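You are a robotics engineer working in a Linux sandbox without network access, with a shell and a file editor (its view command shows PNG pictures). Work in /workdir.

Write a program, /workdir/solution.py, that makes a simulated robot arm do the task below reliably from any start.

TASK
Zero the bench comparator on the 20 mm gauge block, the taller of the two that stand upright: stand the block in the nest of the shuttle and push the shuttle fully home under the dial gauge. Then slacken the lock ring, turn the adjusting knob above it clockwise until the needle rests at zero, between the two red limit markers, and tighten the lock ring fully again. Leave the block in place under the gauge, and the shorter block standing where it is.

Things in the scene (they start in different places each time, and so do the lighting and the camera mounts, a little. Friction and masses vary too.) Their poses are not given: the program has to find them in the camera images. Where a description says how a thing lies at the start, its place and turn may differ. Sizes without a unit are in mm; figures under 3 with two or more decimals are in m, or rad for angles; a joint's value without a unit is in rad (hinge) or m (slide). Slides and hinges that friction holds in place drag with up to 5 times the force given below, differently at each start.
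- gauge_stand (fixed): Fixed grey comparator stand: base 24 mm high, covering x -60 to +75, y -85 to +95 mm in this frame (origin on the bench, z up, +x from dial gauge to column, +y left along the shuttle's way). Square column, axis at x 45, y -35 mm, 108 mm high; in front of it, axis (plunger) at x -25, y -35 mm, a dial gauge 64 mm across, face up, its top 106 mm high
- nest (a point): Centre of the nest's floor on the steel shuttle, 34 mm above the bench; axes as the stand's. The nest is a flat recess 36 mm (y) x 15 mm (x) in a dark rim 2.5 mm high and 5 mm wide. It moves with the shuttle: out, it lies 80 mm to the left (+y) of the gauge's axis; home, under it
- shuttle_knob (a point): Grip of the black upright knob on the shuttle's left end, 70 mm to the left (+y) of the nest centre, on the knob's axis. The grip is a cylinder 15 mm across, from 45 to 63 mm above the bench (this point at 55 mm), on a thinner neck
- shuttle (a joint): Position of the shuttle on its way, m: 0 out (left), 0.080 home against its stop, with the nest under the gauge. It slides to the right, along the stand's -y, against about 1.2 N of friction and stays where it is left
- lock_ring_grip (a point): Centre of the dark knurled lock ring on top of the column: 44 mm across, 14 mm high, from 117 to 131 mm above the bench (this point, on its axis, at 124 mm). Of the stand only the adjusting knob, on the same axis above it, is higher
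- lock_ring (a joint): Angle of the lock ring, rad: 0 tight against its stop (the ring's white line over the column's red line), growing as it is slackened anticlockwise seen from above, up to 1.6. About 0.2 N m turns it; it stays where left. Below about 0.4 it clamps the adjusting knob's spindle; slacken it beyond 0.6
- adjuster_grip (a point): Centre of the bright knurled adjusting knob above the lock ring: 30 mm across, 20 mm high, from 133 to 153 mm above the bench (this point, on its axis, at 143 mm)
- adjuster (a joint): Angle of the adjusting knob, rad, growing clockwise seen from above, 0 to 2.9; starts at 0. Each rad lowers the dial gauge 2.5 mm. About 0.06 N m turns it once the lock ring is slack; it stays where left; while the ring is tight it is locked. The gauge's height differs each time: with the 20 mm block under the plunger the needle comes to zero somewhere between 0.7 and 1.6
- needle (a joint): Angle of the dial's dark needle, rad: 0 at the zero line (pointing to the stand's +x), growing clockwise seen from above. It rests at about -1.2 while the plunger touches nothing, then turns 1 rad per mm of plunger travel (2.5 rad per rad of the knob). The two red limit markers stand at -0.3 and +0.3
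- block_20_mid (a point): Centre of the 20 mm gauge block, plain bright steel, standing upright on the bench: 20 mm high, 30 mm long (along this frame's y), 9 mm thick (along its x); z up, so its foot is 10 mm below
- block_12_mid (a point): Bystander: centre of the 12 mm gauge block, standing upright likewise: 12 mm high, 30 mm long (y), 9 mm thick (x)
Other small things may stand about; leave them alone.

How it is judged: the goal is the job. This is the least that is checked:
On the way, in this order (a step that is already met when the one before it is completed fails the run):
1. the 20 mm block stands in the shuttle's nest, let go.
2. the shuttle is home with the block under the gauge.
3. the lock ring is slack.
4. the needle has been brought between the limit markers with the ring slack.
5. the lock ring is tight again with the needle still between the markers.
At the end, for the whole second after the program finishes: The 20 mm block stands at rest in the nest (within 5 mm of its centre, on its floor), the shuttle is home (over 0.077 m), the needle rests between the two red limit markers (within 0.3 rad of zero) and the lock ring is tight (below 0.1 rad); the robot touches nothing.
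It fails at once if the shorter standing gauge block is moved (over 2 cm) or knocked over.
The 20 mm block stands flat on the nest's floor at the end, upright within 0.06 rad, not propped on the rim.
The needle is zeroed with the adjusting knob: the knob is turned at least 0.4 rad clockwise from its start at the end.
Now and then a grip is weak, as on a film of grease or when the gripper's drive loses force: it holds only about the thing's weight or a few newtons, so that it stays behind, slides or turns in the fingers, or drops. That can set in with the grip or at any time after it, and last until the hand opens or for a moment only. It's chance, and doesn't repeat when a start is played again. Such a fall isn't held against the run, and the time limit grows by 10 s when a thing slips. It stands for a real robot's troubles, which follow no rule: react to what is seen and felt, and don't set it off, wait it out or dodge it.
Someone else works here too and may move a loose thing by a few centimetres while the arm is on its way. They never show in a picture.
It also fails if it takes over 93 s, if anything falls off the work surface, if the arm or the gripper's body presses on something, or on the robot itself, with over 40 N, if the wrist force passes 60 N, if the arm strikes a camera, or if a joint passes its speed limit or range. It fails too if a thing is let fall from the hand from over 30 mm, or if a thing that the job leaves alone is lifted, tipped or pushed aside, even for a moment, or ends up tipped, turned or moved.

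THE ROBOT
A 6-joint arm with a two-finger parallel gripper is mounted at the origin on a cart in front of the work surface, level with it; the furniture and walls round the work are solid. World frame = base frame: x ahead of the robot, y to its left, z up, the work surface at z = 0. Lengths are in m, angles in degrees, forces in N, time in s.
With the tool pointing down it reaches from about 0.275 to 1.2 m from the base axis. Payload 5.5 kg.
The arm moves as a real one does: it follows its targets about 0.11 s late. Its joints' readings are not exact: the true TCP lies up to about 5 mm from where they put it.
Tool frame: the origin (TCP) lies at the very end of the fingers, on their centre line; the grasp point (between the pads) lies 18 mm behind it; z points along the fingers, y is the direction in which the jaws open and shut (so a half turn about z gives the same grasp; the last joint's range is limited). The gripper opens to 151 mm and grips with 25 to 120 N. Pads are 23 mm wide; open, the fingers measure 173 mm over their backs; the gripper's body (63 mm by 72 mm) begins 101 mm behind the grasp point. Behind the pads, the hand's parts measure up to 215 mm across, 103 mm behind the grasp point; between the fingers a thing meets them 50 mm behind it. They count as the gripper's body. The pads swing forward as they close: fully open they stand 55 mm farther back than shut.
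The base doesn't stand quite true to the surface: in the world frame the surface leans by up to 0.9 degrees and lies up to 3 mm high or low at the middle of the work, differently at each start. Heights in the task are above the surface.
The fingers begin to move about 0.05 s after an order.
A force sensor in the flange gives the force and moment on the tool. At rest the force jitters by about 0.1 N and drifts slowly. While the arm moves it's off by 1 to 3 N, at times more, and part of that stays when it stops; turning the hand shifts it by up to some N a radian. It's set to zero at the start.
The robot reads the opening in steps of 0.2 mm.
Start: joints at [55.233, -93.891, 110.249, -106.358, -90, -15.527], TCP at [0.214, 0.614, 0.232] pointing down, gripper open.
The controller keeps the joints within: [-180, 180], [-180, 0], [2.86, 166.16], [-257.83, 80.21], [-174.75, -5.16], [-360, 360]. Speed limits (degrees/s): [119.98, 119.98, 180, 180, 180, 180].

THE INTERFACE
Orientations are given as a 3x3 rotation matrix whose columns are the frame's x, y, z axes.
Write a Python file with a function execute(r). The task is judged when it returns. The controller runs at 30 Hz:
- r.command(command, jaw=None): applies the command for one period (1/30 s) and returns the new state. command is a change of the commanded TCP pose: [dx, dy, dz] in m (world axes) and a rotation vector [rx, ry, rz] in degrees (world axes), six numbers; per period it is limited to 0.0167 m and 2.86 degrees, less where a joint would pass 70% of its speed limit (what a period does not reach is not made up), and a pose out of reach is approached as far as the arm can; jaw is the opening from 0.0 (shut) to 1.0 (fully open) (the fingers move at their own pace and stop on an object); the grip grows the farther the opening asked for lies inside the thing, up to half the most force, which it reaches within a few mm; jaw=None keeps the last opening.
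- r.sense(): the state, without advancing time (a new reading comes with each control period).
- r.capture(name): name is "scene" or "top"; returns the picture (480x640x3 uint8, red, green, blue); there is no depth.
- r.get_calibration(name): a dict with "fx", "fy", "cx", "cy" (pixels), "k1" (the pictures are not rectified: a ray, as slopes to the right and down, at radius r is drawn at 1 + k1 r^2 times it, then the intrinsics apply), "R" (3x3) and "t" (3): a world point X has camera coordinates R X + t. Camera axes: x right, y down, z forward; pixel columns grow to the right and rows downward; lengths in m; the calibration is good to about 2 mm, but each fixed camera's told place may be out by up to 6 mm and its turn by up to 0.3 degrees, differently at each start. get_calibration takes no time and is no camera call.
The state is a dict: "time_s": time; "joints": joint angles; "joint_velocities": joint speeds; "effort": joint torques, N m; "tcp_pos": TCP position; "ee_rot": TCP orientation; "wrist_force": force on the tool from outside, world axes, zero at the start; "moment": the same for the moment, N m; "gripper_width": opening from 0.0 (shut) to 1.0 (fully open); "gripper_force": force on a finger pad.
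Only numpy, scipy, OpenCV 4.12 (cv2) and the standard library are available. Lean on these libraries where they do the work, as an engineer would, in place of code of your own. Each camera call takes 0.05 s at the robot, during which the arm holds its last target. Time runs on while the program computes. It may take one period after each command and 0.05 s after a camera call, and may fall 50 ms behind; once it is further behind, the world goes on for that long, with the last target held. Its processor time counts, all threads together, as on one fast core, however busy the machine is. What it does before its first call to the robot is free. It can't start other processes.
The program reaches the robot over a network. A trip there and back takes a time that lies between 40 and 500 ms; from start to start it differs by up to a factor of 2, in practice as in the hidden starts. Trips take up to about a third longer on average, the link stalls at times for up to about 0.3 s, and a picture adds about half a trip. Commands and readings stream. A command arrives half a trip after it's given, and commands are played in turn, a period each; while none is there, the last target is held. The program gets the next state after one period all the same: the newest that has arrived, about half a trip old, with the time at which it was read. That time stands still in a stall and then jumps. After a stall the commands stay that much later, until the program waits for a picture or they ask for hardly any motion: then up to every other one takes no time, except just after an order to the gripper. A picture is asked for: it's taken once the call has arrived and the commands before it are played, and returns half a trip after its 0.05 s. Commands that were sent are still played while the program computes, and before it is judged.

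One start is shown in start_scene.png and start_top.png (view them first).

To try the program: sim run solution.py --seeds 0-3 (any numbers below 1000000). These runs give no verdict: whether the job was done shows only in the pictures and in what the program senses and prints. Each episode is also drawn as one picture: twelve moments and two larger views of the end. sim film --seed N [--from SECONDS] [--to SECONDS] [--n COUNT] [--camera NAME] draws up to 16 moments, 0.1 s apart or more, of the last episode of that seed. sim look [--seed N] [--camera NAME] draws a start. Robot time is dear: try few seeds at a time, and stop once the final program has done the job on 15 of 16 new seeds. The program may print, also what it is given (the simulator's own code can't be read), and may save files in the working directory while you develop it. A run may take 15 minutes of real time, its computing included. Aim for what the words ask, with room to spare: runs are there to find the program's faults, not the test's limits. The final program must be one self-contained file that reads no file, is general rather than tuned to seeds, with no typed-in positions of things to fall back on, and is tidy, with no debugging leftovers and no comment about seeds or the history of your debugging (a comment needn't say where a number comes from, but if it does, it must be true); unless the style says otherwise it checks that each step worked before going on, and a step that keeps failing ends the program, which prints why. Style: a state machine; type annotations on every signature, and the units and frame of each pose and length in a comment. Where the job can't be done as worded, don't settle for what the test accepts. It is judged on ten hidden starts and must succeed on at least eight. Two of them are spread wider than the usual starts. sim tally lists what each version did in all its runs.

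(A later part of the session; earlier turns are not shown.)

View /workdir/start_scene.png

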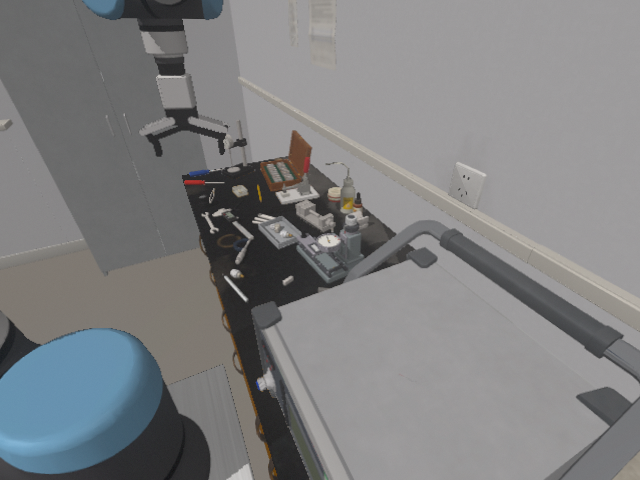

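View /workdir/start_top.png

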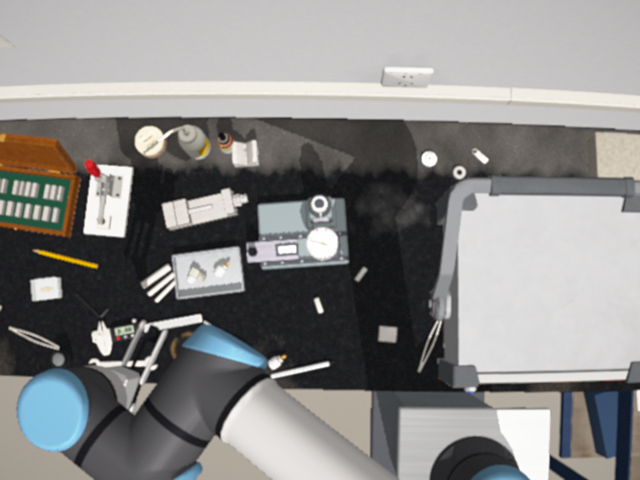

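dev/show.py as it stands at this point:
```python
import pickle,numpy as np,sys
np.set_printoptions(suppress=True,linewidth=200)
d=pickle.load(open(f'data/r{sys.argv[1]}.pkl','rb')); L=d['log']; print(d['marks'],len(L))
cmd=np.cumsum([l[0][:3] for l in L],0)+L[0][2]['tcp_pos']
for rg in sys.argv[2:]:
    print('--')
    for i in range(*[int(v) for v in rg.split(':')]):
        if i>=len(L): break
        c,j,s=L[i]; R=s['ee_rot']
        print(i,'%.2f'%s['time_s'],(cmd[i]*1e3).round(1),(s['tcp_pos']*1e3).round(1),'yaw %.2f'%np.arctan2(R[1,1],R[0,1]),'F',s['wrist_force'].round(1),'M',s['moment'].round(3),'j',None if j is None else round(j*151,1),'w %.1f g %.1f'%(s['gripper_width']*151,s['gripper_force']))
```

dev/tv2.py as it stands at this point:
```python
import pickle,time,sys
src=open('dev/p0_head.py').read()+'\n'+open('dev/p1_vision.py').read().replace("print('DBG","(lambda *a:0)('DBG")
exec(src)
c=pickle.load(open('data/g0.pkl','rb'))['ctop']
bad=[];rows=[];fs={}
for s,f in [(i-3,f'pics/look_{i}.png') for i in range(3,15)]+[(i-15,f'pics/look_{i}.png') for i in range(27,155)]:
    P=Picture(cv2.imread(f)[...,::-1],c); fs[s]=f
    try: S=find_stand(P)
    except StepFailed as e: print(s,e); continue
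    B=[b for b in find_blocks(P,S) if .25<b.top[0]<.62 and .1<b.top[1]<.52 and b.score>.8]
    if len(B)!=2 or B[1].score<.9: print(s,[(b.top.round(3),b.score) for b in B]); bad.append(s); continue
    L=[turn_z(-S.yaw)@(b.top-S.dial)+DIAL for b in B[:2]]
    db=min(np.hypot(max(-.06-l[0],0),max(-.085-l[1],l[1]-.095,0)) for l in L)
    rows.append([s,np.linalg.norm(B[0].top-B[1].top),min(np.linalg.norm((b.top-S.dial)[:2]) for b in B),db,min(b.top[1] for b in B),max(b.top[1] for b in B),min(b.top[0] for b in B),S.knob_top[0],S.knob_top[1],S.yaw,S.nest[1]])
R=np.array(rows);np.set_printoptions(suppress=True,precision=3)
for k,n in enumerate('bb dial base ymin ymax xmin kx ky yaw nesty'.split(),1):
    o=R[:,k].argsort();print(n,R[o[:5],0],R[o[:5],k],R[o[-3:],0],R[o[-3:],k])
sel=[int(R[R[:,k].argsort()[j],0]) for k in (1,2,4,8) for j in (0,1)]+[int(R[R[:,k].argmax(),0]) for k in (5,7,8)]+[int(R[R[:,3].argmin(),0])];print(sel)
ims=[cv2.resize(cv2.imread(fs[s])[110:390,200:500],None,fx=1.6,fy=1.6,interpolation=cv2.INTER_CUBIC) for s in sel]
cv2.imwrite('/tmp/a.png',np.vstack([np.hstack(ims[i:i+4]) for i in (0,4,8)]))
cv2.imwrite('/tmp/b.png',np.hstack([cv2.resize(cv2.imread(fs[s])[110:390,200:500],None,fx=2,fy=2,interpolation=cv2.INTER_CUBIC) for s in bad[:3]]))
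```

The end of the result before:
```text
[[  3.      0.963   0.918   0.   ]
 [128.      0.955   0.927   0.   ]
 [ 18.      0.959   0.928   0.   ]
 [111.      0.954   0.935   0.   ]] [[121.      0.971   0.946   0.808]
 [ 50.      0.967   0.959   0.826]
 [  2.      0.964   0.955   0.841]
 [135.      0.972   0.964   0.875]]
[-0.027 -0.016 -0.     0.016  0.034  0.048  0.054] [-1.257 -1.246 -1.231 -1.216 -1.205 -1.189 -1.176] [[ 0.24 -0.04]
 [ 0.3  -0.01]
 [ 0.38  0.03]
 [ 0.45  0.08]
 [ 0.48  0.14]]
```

```bash
cd /workdir; sim run dev/x.py --seeds 1
```

```text
seed 1: ran (85.28 s, 0.89 s of it while the program computed)
  peaks (forces smoothed over 0.04 s; joint_speed as a share of its limit): {'wrist_N': 24.25, 'joint_speed': 0.55}
  printed:
      0.0 s  SURVEY
    DBG [0.991 0.958 0.958 0.288] [ 0.8 -1.6  0. ] [ -1.  -76.7  70. ] [-1.  69.9 21. ]
    DBG ring 0.46 -0.0 0.01
    DBG needle 0.96 0.117 0.014 -1.21
    DBG [Block(top=array([0.32307702, 0.34495818, 0.016     ]), yaw=np.float64(-1.429714610410319), score=0.9609286315936941), Block(top=array([0.44263654, 0.24101814, 0.016     ]), yaw=np.float64(-2.0648947592941953), score=0.9607865360555906)] [np.float32(0.08633179), np.float32(0.07111939)] [0.382 0.292 0.016]
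      0.0 s  TOUCH_BENCH
      5.6 s  TOUCH_KNOB
    DBG shift [  8.10123747 -10.43574115   1.71819902]
     10.9 s  TEST_BLOCK
    DBG moved [-0.18241867  0.33371854  0.        ] 0.8716717507325206
    DBG test 0.0070813793103448285 0.0
     17.5 s  TEST_BLOCK
    DBG moved [-0.36371074  0.25595274  0.        ] 0.9608017255604113
    DBG test 0.00752396551724138 13.925427943468094
     23.1 s  PICK
    DBG moved [ 0.3083467  -0.01859662  0.        ] 0.9608812094186359
    DBG grip 0.00796655172413793 13.266879469156265
     27.7 s  PLACE
    DBG over 0.00796655172413793 13.67363691329956
    DBG floor [-0.00631996  0.00964487 -1.00973987]
    DBG wall 3.1497758063514976
    DBG wall 2.651129739347039
    DBG wall 2.8810581165282767
    DBG wall 3.0369075054306727
     40.0 s  PUSH_HOME
    DBG home -0.27371445597580196
     45.2 s  SLACKEN
    DBG needle 0.99 0.194 0.044 -1.21
    DBG ring 0.24 0.03 1.24
     52.3 s  needle -1.2072031161485088, ring 1.2328391688059417
     52.3 s  ADJUST
    DBG needle 0.99 0.183 0.057 -1.18
    DBG ring 0.2 0.01 1.2
     57.9 s  needle -1.1704630100422901, ring 1.1832746666534846
     57.9 s  ADJUST
    DBG needle 0.98 0.194 0.024 -0.64
    DBG ring 0.21 0.01 1.21
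     63.1 s  needle -0.6360122643334664, ring 1.1856200148549203
     63.1 s  ADJUST
    DBG needle 0.99 0.177 0.016 -0.28
    DBG ring 0.2 0.02 1.21
     67.9 s  needle -0.28107283798030014, ring 1.185235963146986
     67.9 s  ADJUST
    DBG needle 0.99 0.188 0.014 -0.12
    DBG ring 0.23 0.02 1.2
     72.5 s  needle -0.11645568382478183, ring 1.1822489640876888
     72.5 s  ADJUST
    DBG needle 0.99 0.191 0.014 -0.06
    DBG ring 0.2 0.02 1.21
     77.1 s  needle -0.05257699321167347, ring 1.1847488050922008
     77.1 s  TIGHTEN
    DBG needle 0.99 0.184 0.013 -0.05
    DBG ring 0.43 -0.03 0.04
     83.7 s  needle -0.04931545702983796, ring 0.041451307736669336
     83.7 s  done
    saved 2
seed 1 drawn, picture: /workdir/pics/film_3_1.png
1 run
```

```bash
cd /workdir; cat > dev/plot.py <<'E'
import pickle,numpy as np,sys,cv2
d=pickle.load(open(f'data/r{sys.argv[1]}.pkl','rb')); L=d['log']; print(d['marks'],len(L))
a,b=(int(sys.argv[2]),int(sys.argv[3])) if len(sys.argv)>2 else (0,len(L)); b=min(b,len(L))
S=[l[2] for l in L]
ch={'z':[[s['tcp_pos'][2]*1e3] for s in S],'yaw':[[np.arctan2(s['ee_rot'][1,1],s['ee_rot'][0,1])] for s in S],'w':[[min(70,s['gripper_width']*151)] for s in S],'g':[[s['gripper_force']] for s in S],'F':[s['wrist_force'] for s in S],'Mz':[[s['moment'][2]] for s in S]}
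W,H=1900,200;im=np.full((H*len(ch),W,3),255,np.uint8)
for k,(n,v) in enumerate(ch.items()):
    v=np.array(v)[a:b];lo,hi=v.min(),v.max()+1e-6
    cv2.line(im,(0,k*H),(W,k*H),(0,0,0));y0=int(k*H+H-8-(0-lo)/(hi-lo)*(H-16))
    if lo<0<hi: cv2.line(im,(0,y0),(W,y0),(200,200,200))
    for j in range(v.shape[1]):
        cv2.polylines(im,[np.c_[np.arange(len(v))*W/len(v),k*H+H-8-(v[:,j]-lo)/(hi-lo)*(H-16)].astype(np.int32)],False,[(0,0,220),(0,150,0),(220,0,0)][j],1,cv2.LINE_AA)
    cv2.putText(im,f'{n} {lo:.2f}..{hi:.2f}',(3,k*H+32),0,.6,(0,0,0))
for m,i in d['marks']:
    x=int((i-a)*W/(b-a));cv2.line(im,(x,0),(x,9999),(150,150,150));cv2.putText(im,f'{m[:8]} {i}',(x,12),0,.45,(0,0,0))
cv2.imwrite('/tmp/p.png',im)
ims=[cv2.resize(p[2][120:340,230:470,::-1],None,fx=1.6,fy=1.6,interpolation=cv2.INTER_CUBIC) for p in d['pics']]
while len(ims)%5: ims.append(ims[0]*0)
cv2.imwrite('/tmp/a.png',np.vstack([np.hstack(ims[i:i+5]) for i in range(0,len(ims),5)]))
E
python3 dev/plot.py 2 1150 2500
```

View /tmp/p.png

View /tmp/a.png

```text
[('SURVEY', 0), ('TOUCH_BENCH', 0), ('TOUCH_KNOB', 153), ('TEST_BLOCK', 312), ('TEST_BLOCK', 499), ('PICK', 655), ('PLACE', 783), ('PUSH_HOME', 1151), ('SLACKEN', 1301), ('ADJUST', 1514), ('ADJUST', 1675), ('ADJUST', 1824), ('ADJUST', 1962), ('ADJUST', 2095), ('TIGHTEN', 2226)] 2416
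```

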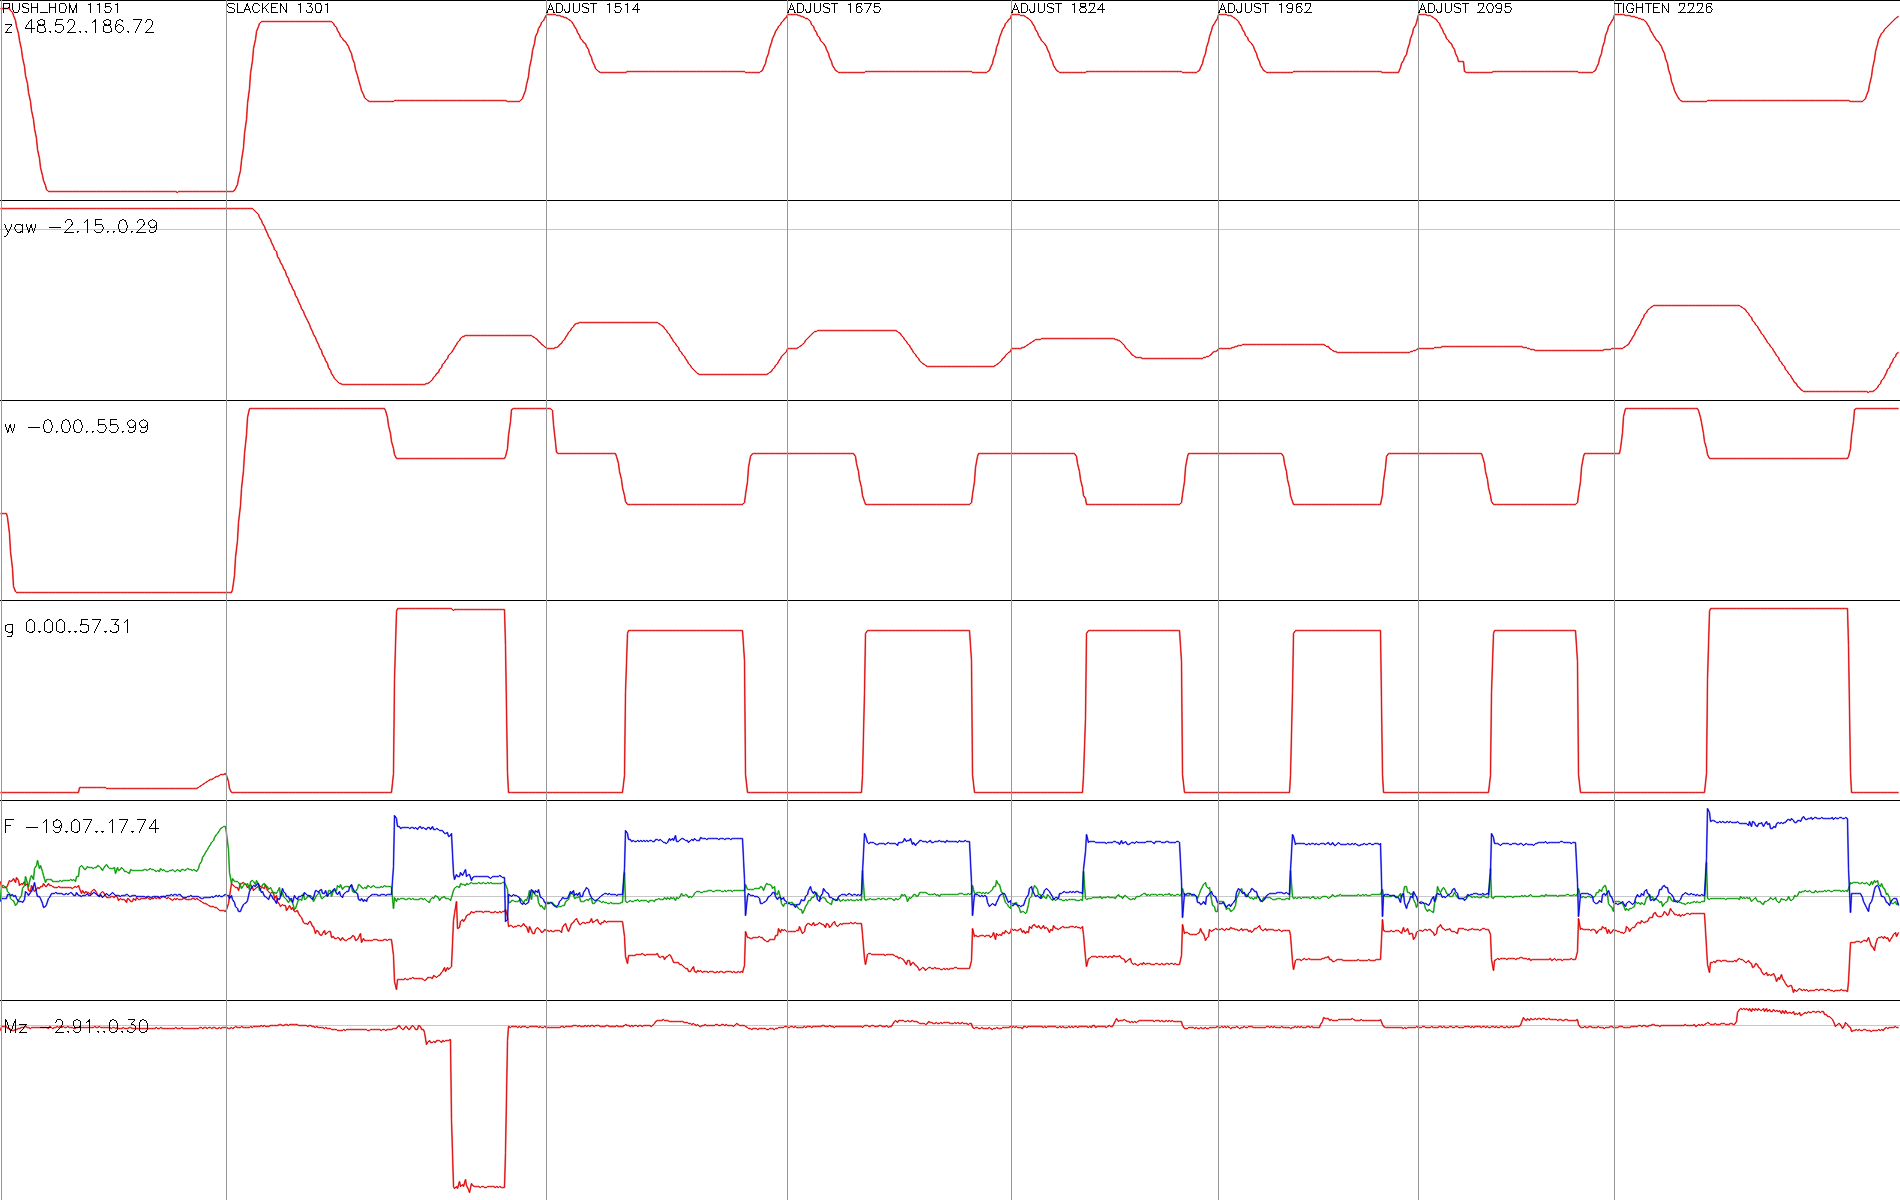

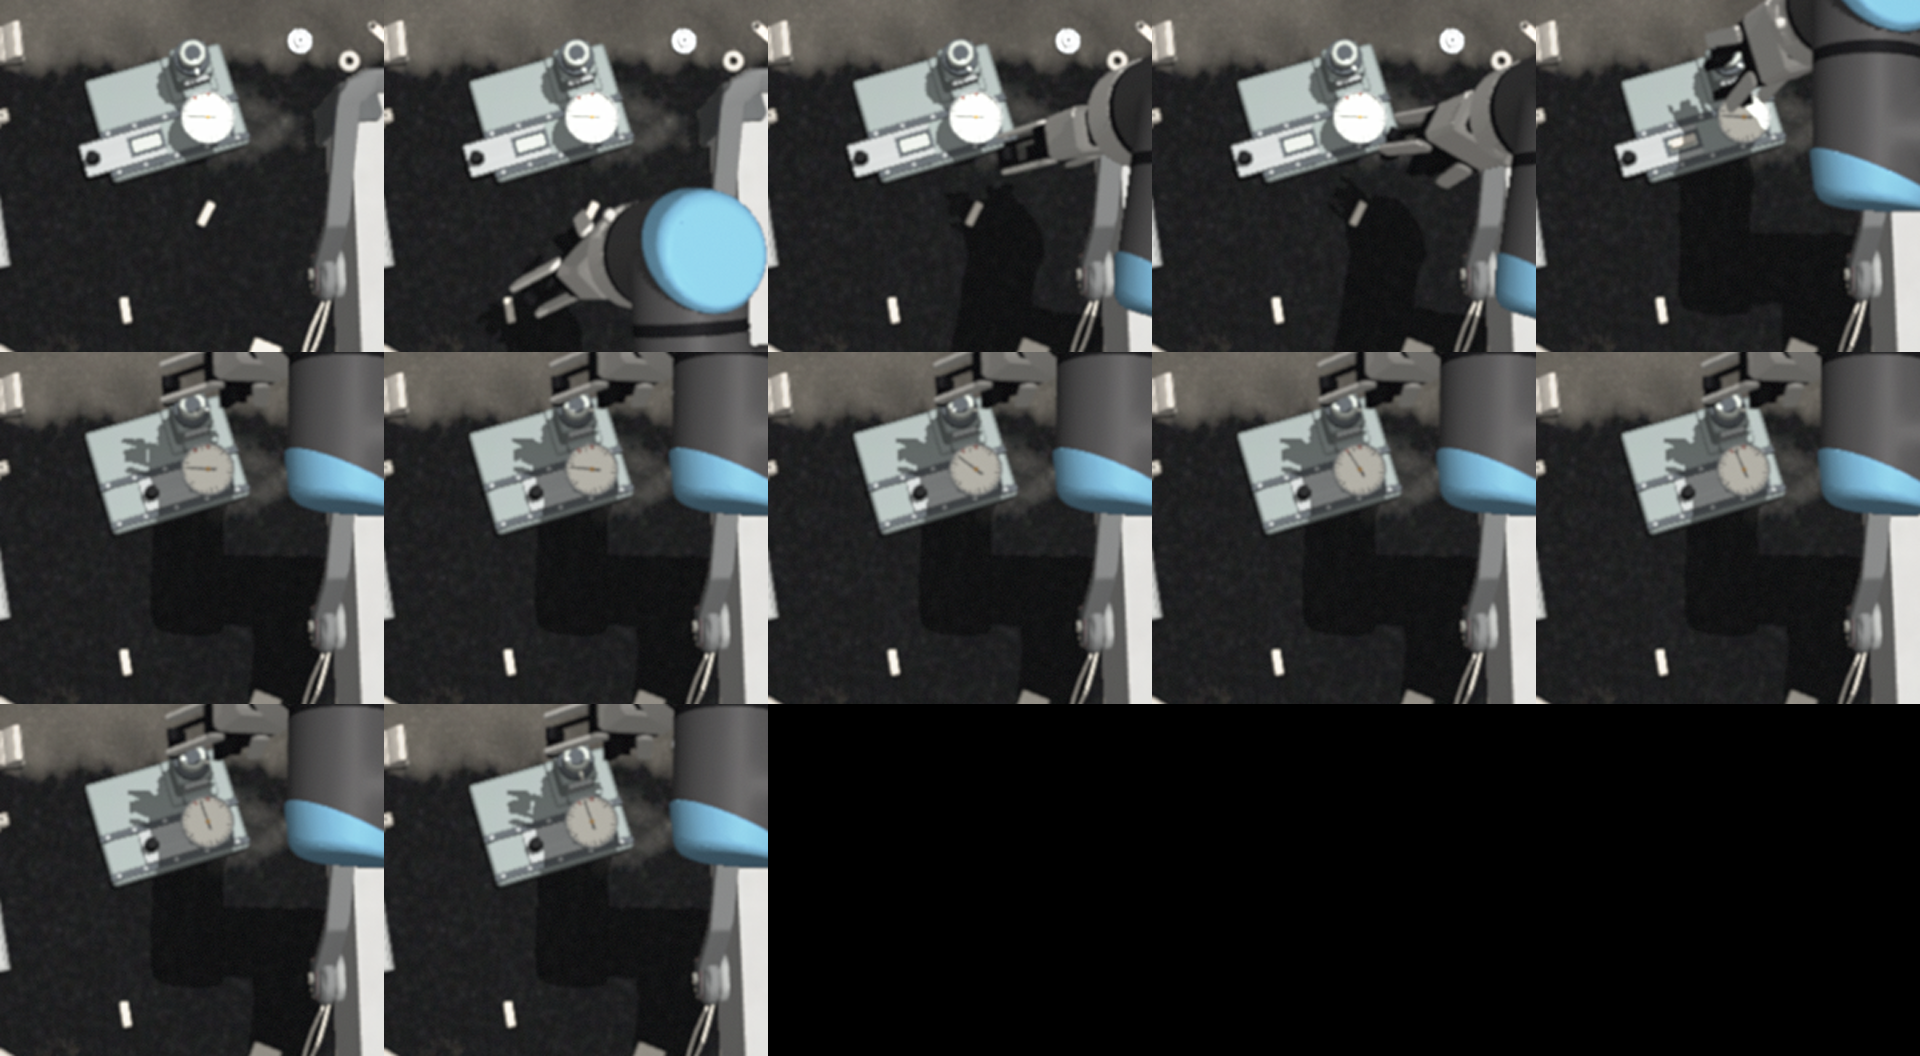

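```bash
cd /workdir; python3 dev/show.py 2 1410:1500:2 2290:2400:3 1880:1935:3; python3 -c "
import pickle,cv2,numpy as np
d=pickle.load(open('data/r2.pkl','rb'))
ims=[cv2.resize(d['pics'][i][2][130:185,325:380,::-1],None,fx=8,fy=8,interpolation=cv2.INTER_CUBIC) for i in (0,3,4,5,6,7,10,11)]
cv2.imwrite('/tmp/a.png',np.vstack([np.hstack(ims[:4]),np.hstack(ims[4:])]))"
```

View /tmp/a.png

```text
[('SURVEY', 0), ('TOUCH_BENCH', 0), ('TOUCH_KNOB', 153), ('TEST_BLOCK', 312), ('TEST_BLOCK', 499), ('PICK', 655), ('PLACE', 783), ('PUSH_HOME', 1151), ('SLACKEN', 1301), ('ADJUST', 1514), ('ADJUST', 1675), ('ADJUST', 1824), ('ADJUST', 1962), ('ADJUST', 2095), ('TIGHTEN', 2226)] 2416
--
1410 48.88 [628.7 248.7 116.6] [628.7 248.7 116.6] yaw -2.05 F [-8.6  2.1  0.4] M [-0.018  0.051 -0.081] j None w 48.2 g 0.0
1412 48.95 [628.7 248.7 116.6] [628.7 248.7 116.6] yaw -2.05 F [-11.9  -2.4   6.1] M [-1.451  1.085 -0.058] j None w 43.6 g 5.8
1414 49.02 [628.7 248.7 116.6] [628.9 248.7 117.2] yaw -2.05 F [-18.6  -0.9  15.6] M [-1.155  3.958 -0.06 ] j None w 40.7 g 56.2
1416 49.08 [628.7 248.7 116.6] [628.8 248.7 117.2] yaw -2.05 F [-16.6  -0.5  14. ] M [-0.956  3.215 -0.   ] j None w 40.7 g 57.1
1418 49.15 [628.7 248.7 116.6] [628.8 248.7 117.2] yaw -2.05 F [-16.6  -0.4  13.8] M [-0.96   3.196 -0.077] j None w 40.7 g 57.1
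1420 49.22 [628.7 248.7 116.6] [628.8 248.7 117.2] yaw -2.05 F [-16.4  -0.5  13.9] M [-0.96   3.182 -0.014] j None w 40.7 g 57.1
1422 49.28 [628.7 248.7 116.6] [628.8 248.7 117.2] yaw -2.05 F [-16.5  -0.4  13.8] M [-0.959  3.192 -0.072] j None w 40.7 g 57.1
1424 49.35 [628.7 248.7 116.6] [628.8 248.7 117.2] yaw -2.05 F [-16.5  -0.5  13.8] M [-0.953  3.174 -0.015] j None w 40.7 g 57.1
1426 49.42 [628.7 248.7 116.6] [628.8 248.7 117.2] yaw -2.05 F [-16.3  -0.6  13.7] M [-0.954  3.194 -0.043] j None w 40.7 g 57.1
1428 49.48 [628.7 248.7 116.6] [628.8 248.7 117.2] yaw -2.05 F [-16.4  -0.6  13.5] M [-0.95   3.188 -0.072] j None w 40.7 g 57.1
1430 49.55 [628.7 248.7 116.6] [628.8 248.7 117.2] yaw -2.05 F [-16.4  -0.5  13.9] M [-0.958  3.175 -0.028] j None w 40.7 g 57.1
1432 49.62 [628.7 248.7 116.6] [628.8 248.7 117.2] yaw -2.05 F [-16.5  -0.5  13.8] M [-0.955  3.176 -0.08 ] j None w 40.7 g 57.1
1434 49.68 [628.7 248.7 116.6] [628.8 248.7 117.2] yaw -2.04 F [-16.6  -0.8  13.4] M [-0.893  3.185 -0.328] j None w 40.7 g 57.1
1436 49.75 [628.7 248.7 116.6] [628.8 248.7 117.2] yaw -2.02 F [-16.2  -1.1  13.8] M [-0.855  3.16  -0.257] j None w 40.7 g 57.1
1438 49.82 [628.7 248.7 116.6] [628.8 248.7 117.2] yaw -1.98 F [-16.3  -0.1  14. ] M [-0.785  3.121 -0.295] j None w 40.7 g 57.1
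1440 49.88 [628.7 248.7 116.6] [628.8 248.7 117.2] yaw -1.93 F [-16.    0.3  13.5] M [-0.697  3.072 -0.306] j None w 40.7 g 57.1
1442 49.94 [628.7 248.7 116.6] [628.8 248.7 117.2] yaw -1.88 F [-15.8  -0.2  13.4] M [-0.619  3.024 -0.267] j None w 40.7 g 57.1
1444 50.02 [628.7 248.7 116.6] [628.8 248.7 117.2] yaw -1.82 F [-15.2  -0.2  13.3] M [-0.514  2.973 -0.296] j None w 40.7 g 57.1
1446 50.08 [628.7 248.7 116.6] [628.8 248.8 117.2] yaw -1.76 F [-14.1   0.1  12.7] M [-0.408  2.956 -0.284] j None w 40.7 g 57.1
1448 50.15 [628.7 248.7 116.6] [628.8 248.8 117.2] yaw -1.70 F [-14.1  -0.4  12.8] M [-0.318  2.908 -0.26 ] j None w 40.7 g 57.1
1450 50.22 [628.7 248.7 116.6] [628.8 248.8 117.2] yaw -1.64 F [-14.2  -0.7  12.2] M [-0.214  2.892 -0.249] j None w 40.7 g 57.1
1452 50.28 [628.7 248.7 116.6] [629.  248.8 117.3] yaw -1.58 F [-4.7  1.2  4.6] M [ 0.45  -0.989 -2.808] j None w 40.7 g 56.5
1454 50.35 [628.7 248.7 116.6] [629.4 248.8 117.3] yaw -1.52 F [-0.9  2.   4.4] M [ 0.944 -1.603 -2.806] j None w 40.5 g 56.8
1456 50.42 [628.7 248.7 116.6] [629.4 248.9 117.3] yaw -1.46 F [-6.1  1.8  4.1] M [ 1.147 -0.387 -2.733] j None w 40.5 g 56.8
1458 50.48 [628.7 248.7 116.6] [629.5 248.9 117.3] yaw -1.42 F [-4.7  2.4  4.2] M [ 1.279 -0.572 -2.78 ] j None w 40.5 g 56.8
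1460 50.55 [628.7 248.7 116.6] [629.4 248.9 117.3] yaw -1.40 F [-4.3  2.3  5.4] M [ 1.269 -0.506 -2.693] j None w 40.5 g 56.9
1462 50.62 [628.7 248.7 116.6] [629.5 249.  117.3] yaw -1.40 F [-3.5  2.4  4.4] M [ 1.355 -0.851 -2.862] j None w 40.5 g 56.9
1464 50.67 [628.7 248.7 116.6] [629.5 249.  117.3] yaw -1.39 F [-3.   2.8  3.3] M [ 1.425 -1.075 -2.764] j None w 40.5 g 56.8
1466 50.75 [628.7 248.7 116.6] [629.5 249.  117.3] yaw -1.39 F [-3.1  2.7  4. ] M [ 1.42  -1.045 -2.818] j None w 40.5 g 56.8
1468 50.82 [628.7 248.7 116.6] [629.5 249.  117.3] yaw -1.39 F [-3.   2.6  4. ] M [ 1.409 -1.031 -2.817] j None w 40.5 g 56.8
1470 50.88 [628.7 248.7 116.6] [629.5 249.  117.3] yaw -1.39 F [-3.1  2.6  4. ] M [ 1.416 -1.042 -2.826] j None w 40.5 g 56.8
1472 50.94 [628.7 248.7 116.6] [629.5 249.  117.3] yaw -1.39 F [-3.1  2.8  4.1] M [ 1.409 -1.045 -2.811] j None w 40.5 g 56.8
1474 51.02 [628.7 248.7 116.6] [629.5 249.  117.3] yaw -1.39 F [-2.9  2.7  4. ] M [ 1.43  -1.047 -2.833] j None w 40.5 g 56.8
1476 51.08 [628.7 248.7 116.6] [629.5 249.  117.3] yaw -1.39 F [-3.   2.6  3.9] M [ 1.424 -1.049 -2.811] j None w 40.5 g 56.8
1478 51.15 [628.7 248.7 116.6] [629.5 249.  117.3] yaw -1.39 F [-3.1  2.6  4. ] M [ 1.418 -1.037 -2.819] j None w 40.5 g 56.8
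1480 51.22 [628.7 248.7 116.6] [629.5 249.  117.3] yaw -1.39 F [-3.   2.7  3.9] M [ 1.418 -1.054 -2.828] j None w 40.5 g 56.8
1482 51.28 [628.7 248.7 116.6] [629.5 249.  117.3] yaw -1.39 F [-3.1  2.7  4. ] M [ 1.416 -1.045 -2.829] j None w 40.5 g 56.8
1484 51.35 [628.7 248.7 116.6] [629.5 249.  117.3] yaw -1.39 F [-3.2  2.7  4. ] M [ 1.425 -1.045 -2.824] j 47.5 w 40.5 g 56.8
1486 51.42 [628.7 248.7 116.6] [629.5 249.  117.3] yaw -1.39 F [-2.9  2.8  3.9] M [ 1.427 -1.043 -2.828] j 56.0 w 40.5 g 56.8
1488 51.48 [628.7 248.7 116.6] [629.1 248.9 116.9] yaw -1.39 F [-4.   1.4 -4.6] M [ 0.873 -0.838 -0.26 ] j None w 43.6 g 6.1
1490 51.55 [628.7 248.7 116.6] [628.8 248.7 116.6] yaw -1.39 F [-5.8 -1.1  0.2] M [-0.033  0.041 -0.039] j None w 51.8 g 0.0
1492 51.62 [628.7 248.7 118. ] [628.7 248.7 116.6] yaw -1.39 F [-6.1 -0.9  0.4] M [-0.023  0.028 -0.022] j None w 56.0 g 0.0
1494 51.68 [628.7 248.7 124.7] [628.7 248.7 116.6] yaw -1.39 F [-6.  -0.9  0.2] M [-0.024  0.035 -0.024] j None w 56.0 g 0.0
1496 51.75 [628.7 248.7 136.8] [628.7 248.7 116.7] yaw -1.39 F [-5.8 -0.8 -0.2] M [-0.025  0.024 -0.024] j None w 56.0 g 0.0
1498 51.82 [628.7 248.7 151.2] [628.4 248.7 118.5] yaw -1.39 F [-5.7 -0.9 -1.6] M [-0.012  0.041 -0.017] j None w 56.0 g 0.0
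--
2290 79.50 [628.7 248.7 116.6] [628.7 249.  117.2] yaw -1.00 F [-13.1  -0.3  15.1] M [0.445 3.859 0.018] j None w 40.7 g 57.1
2293 79.60 [628.7 248.7 116.6] [628.7 249.  117.2] yaw -1.00 F [-13.1  -0.3  15.1] M [0.44  3.766 0.027] j None w 40.7 g 57.2
2296 79.70 [628.7 248.7 116.6] [628.7 249.  117.2] yaw -1.00 F [-12.8  -0.3  15. ] M [0.441 3.76  0.02 ] j None w 40.7 g 57.2
2299 79.79 [628.7 248.7 116.6] [628.7 249.  117.2] yaw -1.00 F [-12.8  -0.3  14.8] M [0.476 3.771 0.038] j None w 40.7 g 57.2
2302 79.90 [628.7 248.7 116.6] [628.7 249.  117.2] yaw -1.00 F [-13.   -0.3  14.9] M [0.462 3.778 0.012] j None w 40.7 g 57.2
2305 80.00 [628.7 248.7 116.6] [628.7 249.  117.2] yaw -1.00 F [-13.   -0.4  14.9] M [0.47  3.772 0.012] j None w 40.7 g 57.2
2308 80.10 [628.7 248.7 116.6] [628.7 249.  117.2] yaw -1.00 F [-12.6  -0.4  15. ] M [0.449 3.766 0.222] j None w 40.7 g 57.1
2311 80.20 [628.7 248.7 116.6] [628.7 249.  117.2] yaw -1.02 F [-12.6  -0.3  14.7] M [0.398 3.73  0.269] j None w 40.7 g 57.1
2314 80.30 [628.7 248.7 116.6] [628.7 249.  117.2] yaw -1.08 F [-13.3  -0.2  14.6] M [0.339 3.677 0.287] j None w 40.7 g 57.1
2317 80.40 [628.7 248.7 116.6] [628.7 249.  117.2] yaw -1.16 F [-13.4  -1.   14. ] M [0.233 3.623 0.246] j None w 40.7 g 57.1
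2320 80.50 [628.7 248.7 116.6] [628.7 249.  117.2] yaw -1.25 F [-13.4  -0.1  14.3] M [0.128 3.587 0.303] j None w 40.7 g 57.1
2323 80.60 [628.7 248.7 116.6] [628.7 248.9 117.2] yaw -1.34 F [-14.4  -1.   14.7] M [0.026 3.553 0.267] j None w 40.7 g 57.1
2326 80.70 [628.7 248.7 116.6] [628.7 248.9 117.2] yaw -1.43 F [-15.6  -0.9  14.5] M [-0.095  3.566  0.237] j None w 40.7 g 57.1
2329 80.80 [628.7 248.7 116.6] [628.7 248.9 117.2] yaw -1.52 F [-15.6  -0.5  14.6] M [-0.208  3.563  0.283] j None w 40.7 g 57.1
2332 80.89 [628.7 248.7 116.6] [628.7 248.9 117.2] yaw -1.60 F [-15.4  -0.5  14.1] M [-0.308  3.589  0.279] j None w 40.7 g 57.1
2335 81.00 [628.7 248.7 116.6] [628.7 248.8 117.2] yaw -1.69 F [-16.1  -1.2  14.8] M [-0.427  3.643  0.234] j None w 40.7 g 57.2
2338 81.10 [628.7 248.7 116.6] [628.7 248.8 117.2] yaw -1.78 F [-16.4  -0.7  14.6] M [-0.542  3.684  0.26 ] j None w 40.7 g 57.2
2341 81.20 [628.7 248.7 116.6] [628.7 248.8 117.2] yaw -1.87 F [-18.   -0.5  15.5] M [-0.657  3.757  0.209] j None w 40.7 g 57.2
2344 81.30 [628.7 248.7 116.6] [628.7 248.8 117.2] yaw -1.96 F [-17.8  -0.8  15.6] M [-0.747  3.832  0.21 ] j None w 40.7 g 57.2
2347 81.39 [628.7 248.7 116.6] [628.7 248.7 117.2] yaw -2.04 F [-18.9   0.1  14.9] M [-0.836  3.912  0.204] j None w 40.7 g 57.3
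2350 81.50 [628.7 248.7 116.6] [628.7 248.7 117.2] yaw -2.11 F [-18.6   0.8  15.1] M [-0.883  3.974  0.168] j None w 40.7 g 57.3
2353 81.60 [628.7 248.7 116.6] [628.7 248.7 117.2] yaw -2.14 F [-18.7   1.2  15.5] M [-0.906  4.014  0.229] j None w 40.7 g 57.3
2356 81.70 [628.7 248.7 116.6] [628.7 248.7 117.2] yaw -2.14 F [-18.7   1.2  15.7] M [-0.905  4.008  0.233] j None w 40.7 g 57.3
2359 81.80 [628.7 248.7 116.6] [628.7 248.7 117.2] yaw -2.15 F [-18.7   0.9  15.8] M [-0.891  4.016  0.24 ] j None w 40.7 g 57.3
2362 81.90 [628.7 248.7 116.6] [628.7 248.7 117.2] yaw -2.15 F [-18.7   1.1  15.5] M [-0.894  4.     0.24 ] j None w 40.7 g 57.3
2365 82.00 [628.7 248.7 116.6] [628.7 248.7 117.2] yaw -2.15 F [-18.6   1.   15.6] M [-0.885  4.022  0.244] j None w 40.7 g 57.3
2368 82.10 [628.7 248.7 116.6] [628.7 248.7 117.2] yaw -2.15 F [-18.6   1.2  15.6] M [-0.871  4.029  0.163] j None w 40.7 g 57.3
2371 82.19 [628.7 248.7 116.6] [628.7 248.7 117.2] yaw -2.15 F [-18.7   1.1  15.8] M [-0.858  4.037  0.102] j None w 40.7 g 57.3
2374 82.30 [628.7 248.7 116.6] [628.7 248.7 117.2] yaw -2.15 F [-18.7   1.3  15.6] M [-0.837  4.045 -0.005] j None w 40.7 g 57.3
2377 82.40 [628.7 248.7 116.6] [628.7 248.7 117.2] yaw -2.15 F [-18.6   1.1  15.8] M [-0.826  4.056 -0.023] j None w 40.7 g 57.3
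2380 82.50 [628.7 248.7 116.6] [628.7 248.7 117.2] yaw -2.15 F [-18.7   1.2  15.8] M [-0.841  4.031  0.047] j 51.7 w 40.7 g 57.3
2383 82.60 [628.7 248.7 116.6] [628.5 248.7 116.9] yaw -2.15 F [-9.2  2.8 -3.1] M [ 0.007  0.115 -0.038] j None w 43.6 g 6.1
2386 82.70 [628.7 248.7 116.6] [628.7 248.7 116.7] yaw -2.15 F [-9.1  2.9  0.6] M [-0.009  0.031 -0.083] j None w 55.5 g 0.0
2389 82.80 [628.7 248.7 124.7] [628.7 248.7 116.6] yaw -2.15 F [-9.   2.7  0.7] M [-0.006  0.038 -0.081] j None w 56.0 g 0.0
2392 82.90 [628.7 248.7 143.7] [628.6 248.7 117.2] yaw -2.15 F [-8.7  2.6 -1. ] M [-0.005  0.035 -0.075] j None w 56.0 g 0.0
2395 83.00 [628.7 248.7 161.4] [628.2 248.6 124.5] yaw -2.15 F [-8.3  2.5 -2.9] M [-0.003  0.069 -0.09 ] j None w 56.0 g 0.0
2398 83.10 [628.7 248.7 168.5] [628.4 248.7 141.6] yaw -2.14 F [-10.    2.4  -0.4] M [ 0.109  0.049 -0.098] j None w 56.0 g 0.0
--
1880 65.18 [628.7 248.7 138.3] [628.8 248.9 138.8] yaw -1.44 F [-12.   -0.3  10.9] M [ 0.142  2.414 -0.038] j None w 26.6 g 50.3
1883 65.28 [628.7 248.7 138.3] [628.8 248.9 138.8] yaw -1.44 F [-12.   -0.1  10.9] M [ 0.153  2.424 -0.027] j None w 26.6 g 50.3
1886 65.38 [628.7 248.7 138.3] [628.8 248.9 138.8] yaw -1.44 F [-12.   -0.1  10.9] M [ 0.151  2.419 -0.02 ] j None w 26.6 g 50.3
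1889 65.48 [628.7 248.7 138.3] [628.8 248.9 138.8] yaw -1.44 F [-12.   -0.3  10.9] M [ 0.162  2.413 -0.006] j None w 26.6 g 50.3
1892 65.58 [628.7 248.7 138.3] [628.8 248.9 138.8] yaw -1.44 F [-11.8  -0.2  11. ] M [0.164 2.421 0.023] j None w 26.6 g 50.2
1895 65.68 [628.7 248.7 138.3] [628.8 248.9 138.8] yaw -1.46 F [-11.9   0.5  10.9] M [0.133 2.403 0.073] j None w 26.6 g 50.2
1898 65.78 [628.7 248.7 138.3] [628.8 248.9 138.8] yaw -1.50 F [-12.4  -0.3  10.7] M [0.083 2.41  0.079] j None w 26.6 g 50.2
1901 65.88 [628.7 248.7 138.3] [628.8 248.9 138.8] yaw -1.58 F [-12.7  -0.2  10.5] M [0.016 2.411 0.071] j None w 26.6 g 50.3
1904 65.98 [628.7 248.7 138.3] [628.8 248.9 138.8] yaw -1.65 F [-13.1  -0.5  10.8] M [-0.034  2.429  0.061] j None w 26.6 g 50.3
1907 66.08 [628.7 248.7 138.3] [628.8 248.8 138.8] yaw -1.69 F [-13.6  -0.   11.1] M [-0.064  2.44   0.052] j None w 26.6 g 50.3
1910 66.18 [628.7 248.7 138.3] [628.8 248.8 138.8] yaw -1.70 F [-13.4   0.2  10.8] M [-0.072  2.434  0.079] j None w 26.6 g 50.3
1913 66.28 [628.7 248.7 138.3] [628.8 248.8 138.8] yaw -1.70 F [-13.6   0.6  10.9] M [-0.066  2.432  0.09 ] j None w 26.6 g 50.3
1916 66.38 [628.7 248.7 138.3] [628.8 248.8 138.8] yaw -1.70 F [-13.3   0.3  11. ] M [-0.049  2.445  0.091] j None w 26.6 g 50.3
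1919 66.48 [628.7 248.7 138.3] [628.8 248.8 138.8] yaw -1.70 F [-13.5   0.4  10.7] M [-0.052  2.431  0.075] j None w 26.6 g 50.3
1922 66.58 [628.7 248.7 138.3] [628.8 248.9 138.8] yaw -1.70 F [-13.6   0.4  11. ] M [-0.052  2.431  0.078] j None w 26.6 g 50.3
1925 66.68 [628.7 248.7 138.3] [628.8 248.8 138.8] yaw -1.70 F [-13.5   0.3  10.9] M [-0.036  2.446  0.066] j None w 26.6 g 50.3
1928 66.78 [628.7 248.7 138.3] [628.8 248.8 138.8] yaw -1.70 F [-13.3   0.5  11. ] M [-0.027  2.448  0.061] j None w 26.6 g 50.3
1931 66.88 [628.7 248.7 138.3] [628.8 248.9 138.8] yaw -1.70 F [-13.4   0.4  10.9] M [-0.028  2.439  0.08 ] j None w 26.6 g 50.3
1934 66.98 [628.7 248.7 138.3] [628.8 248.9 138.8] yaw -1.70 F [-13.5   0.4  11. ] M [-0.02   2.433  0.07 ] j 33.5 w 26.6 g 50.3
```

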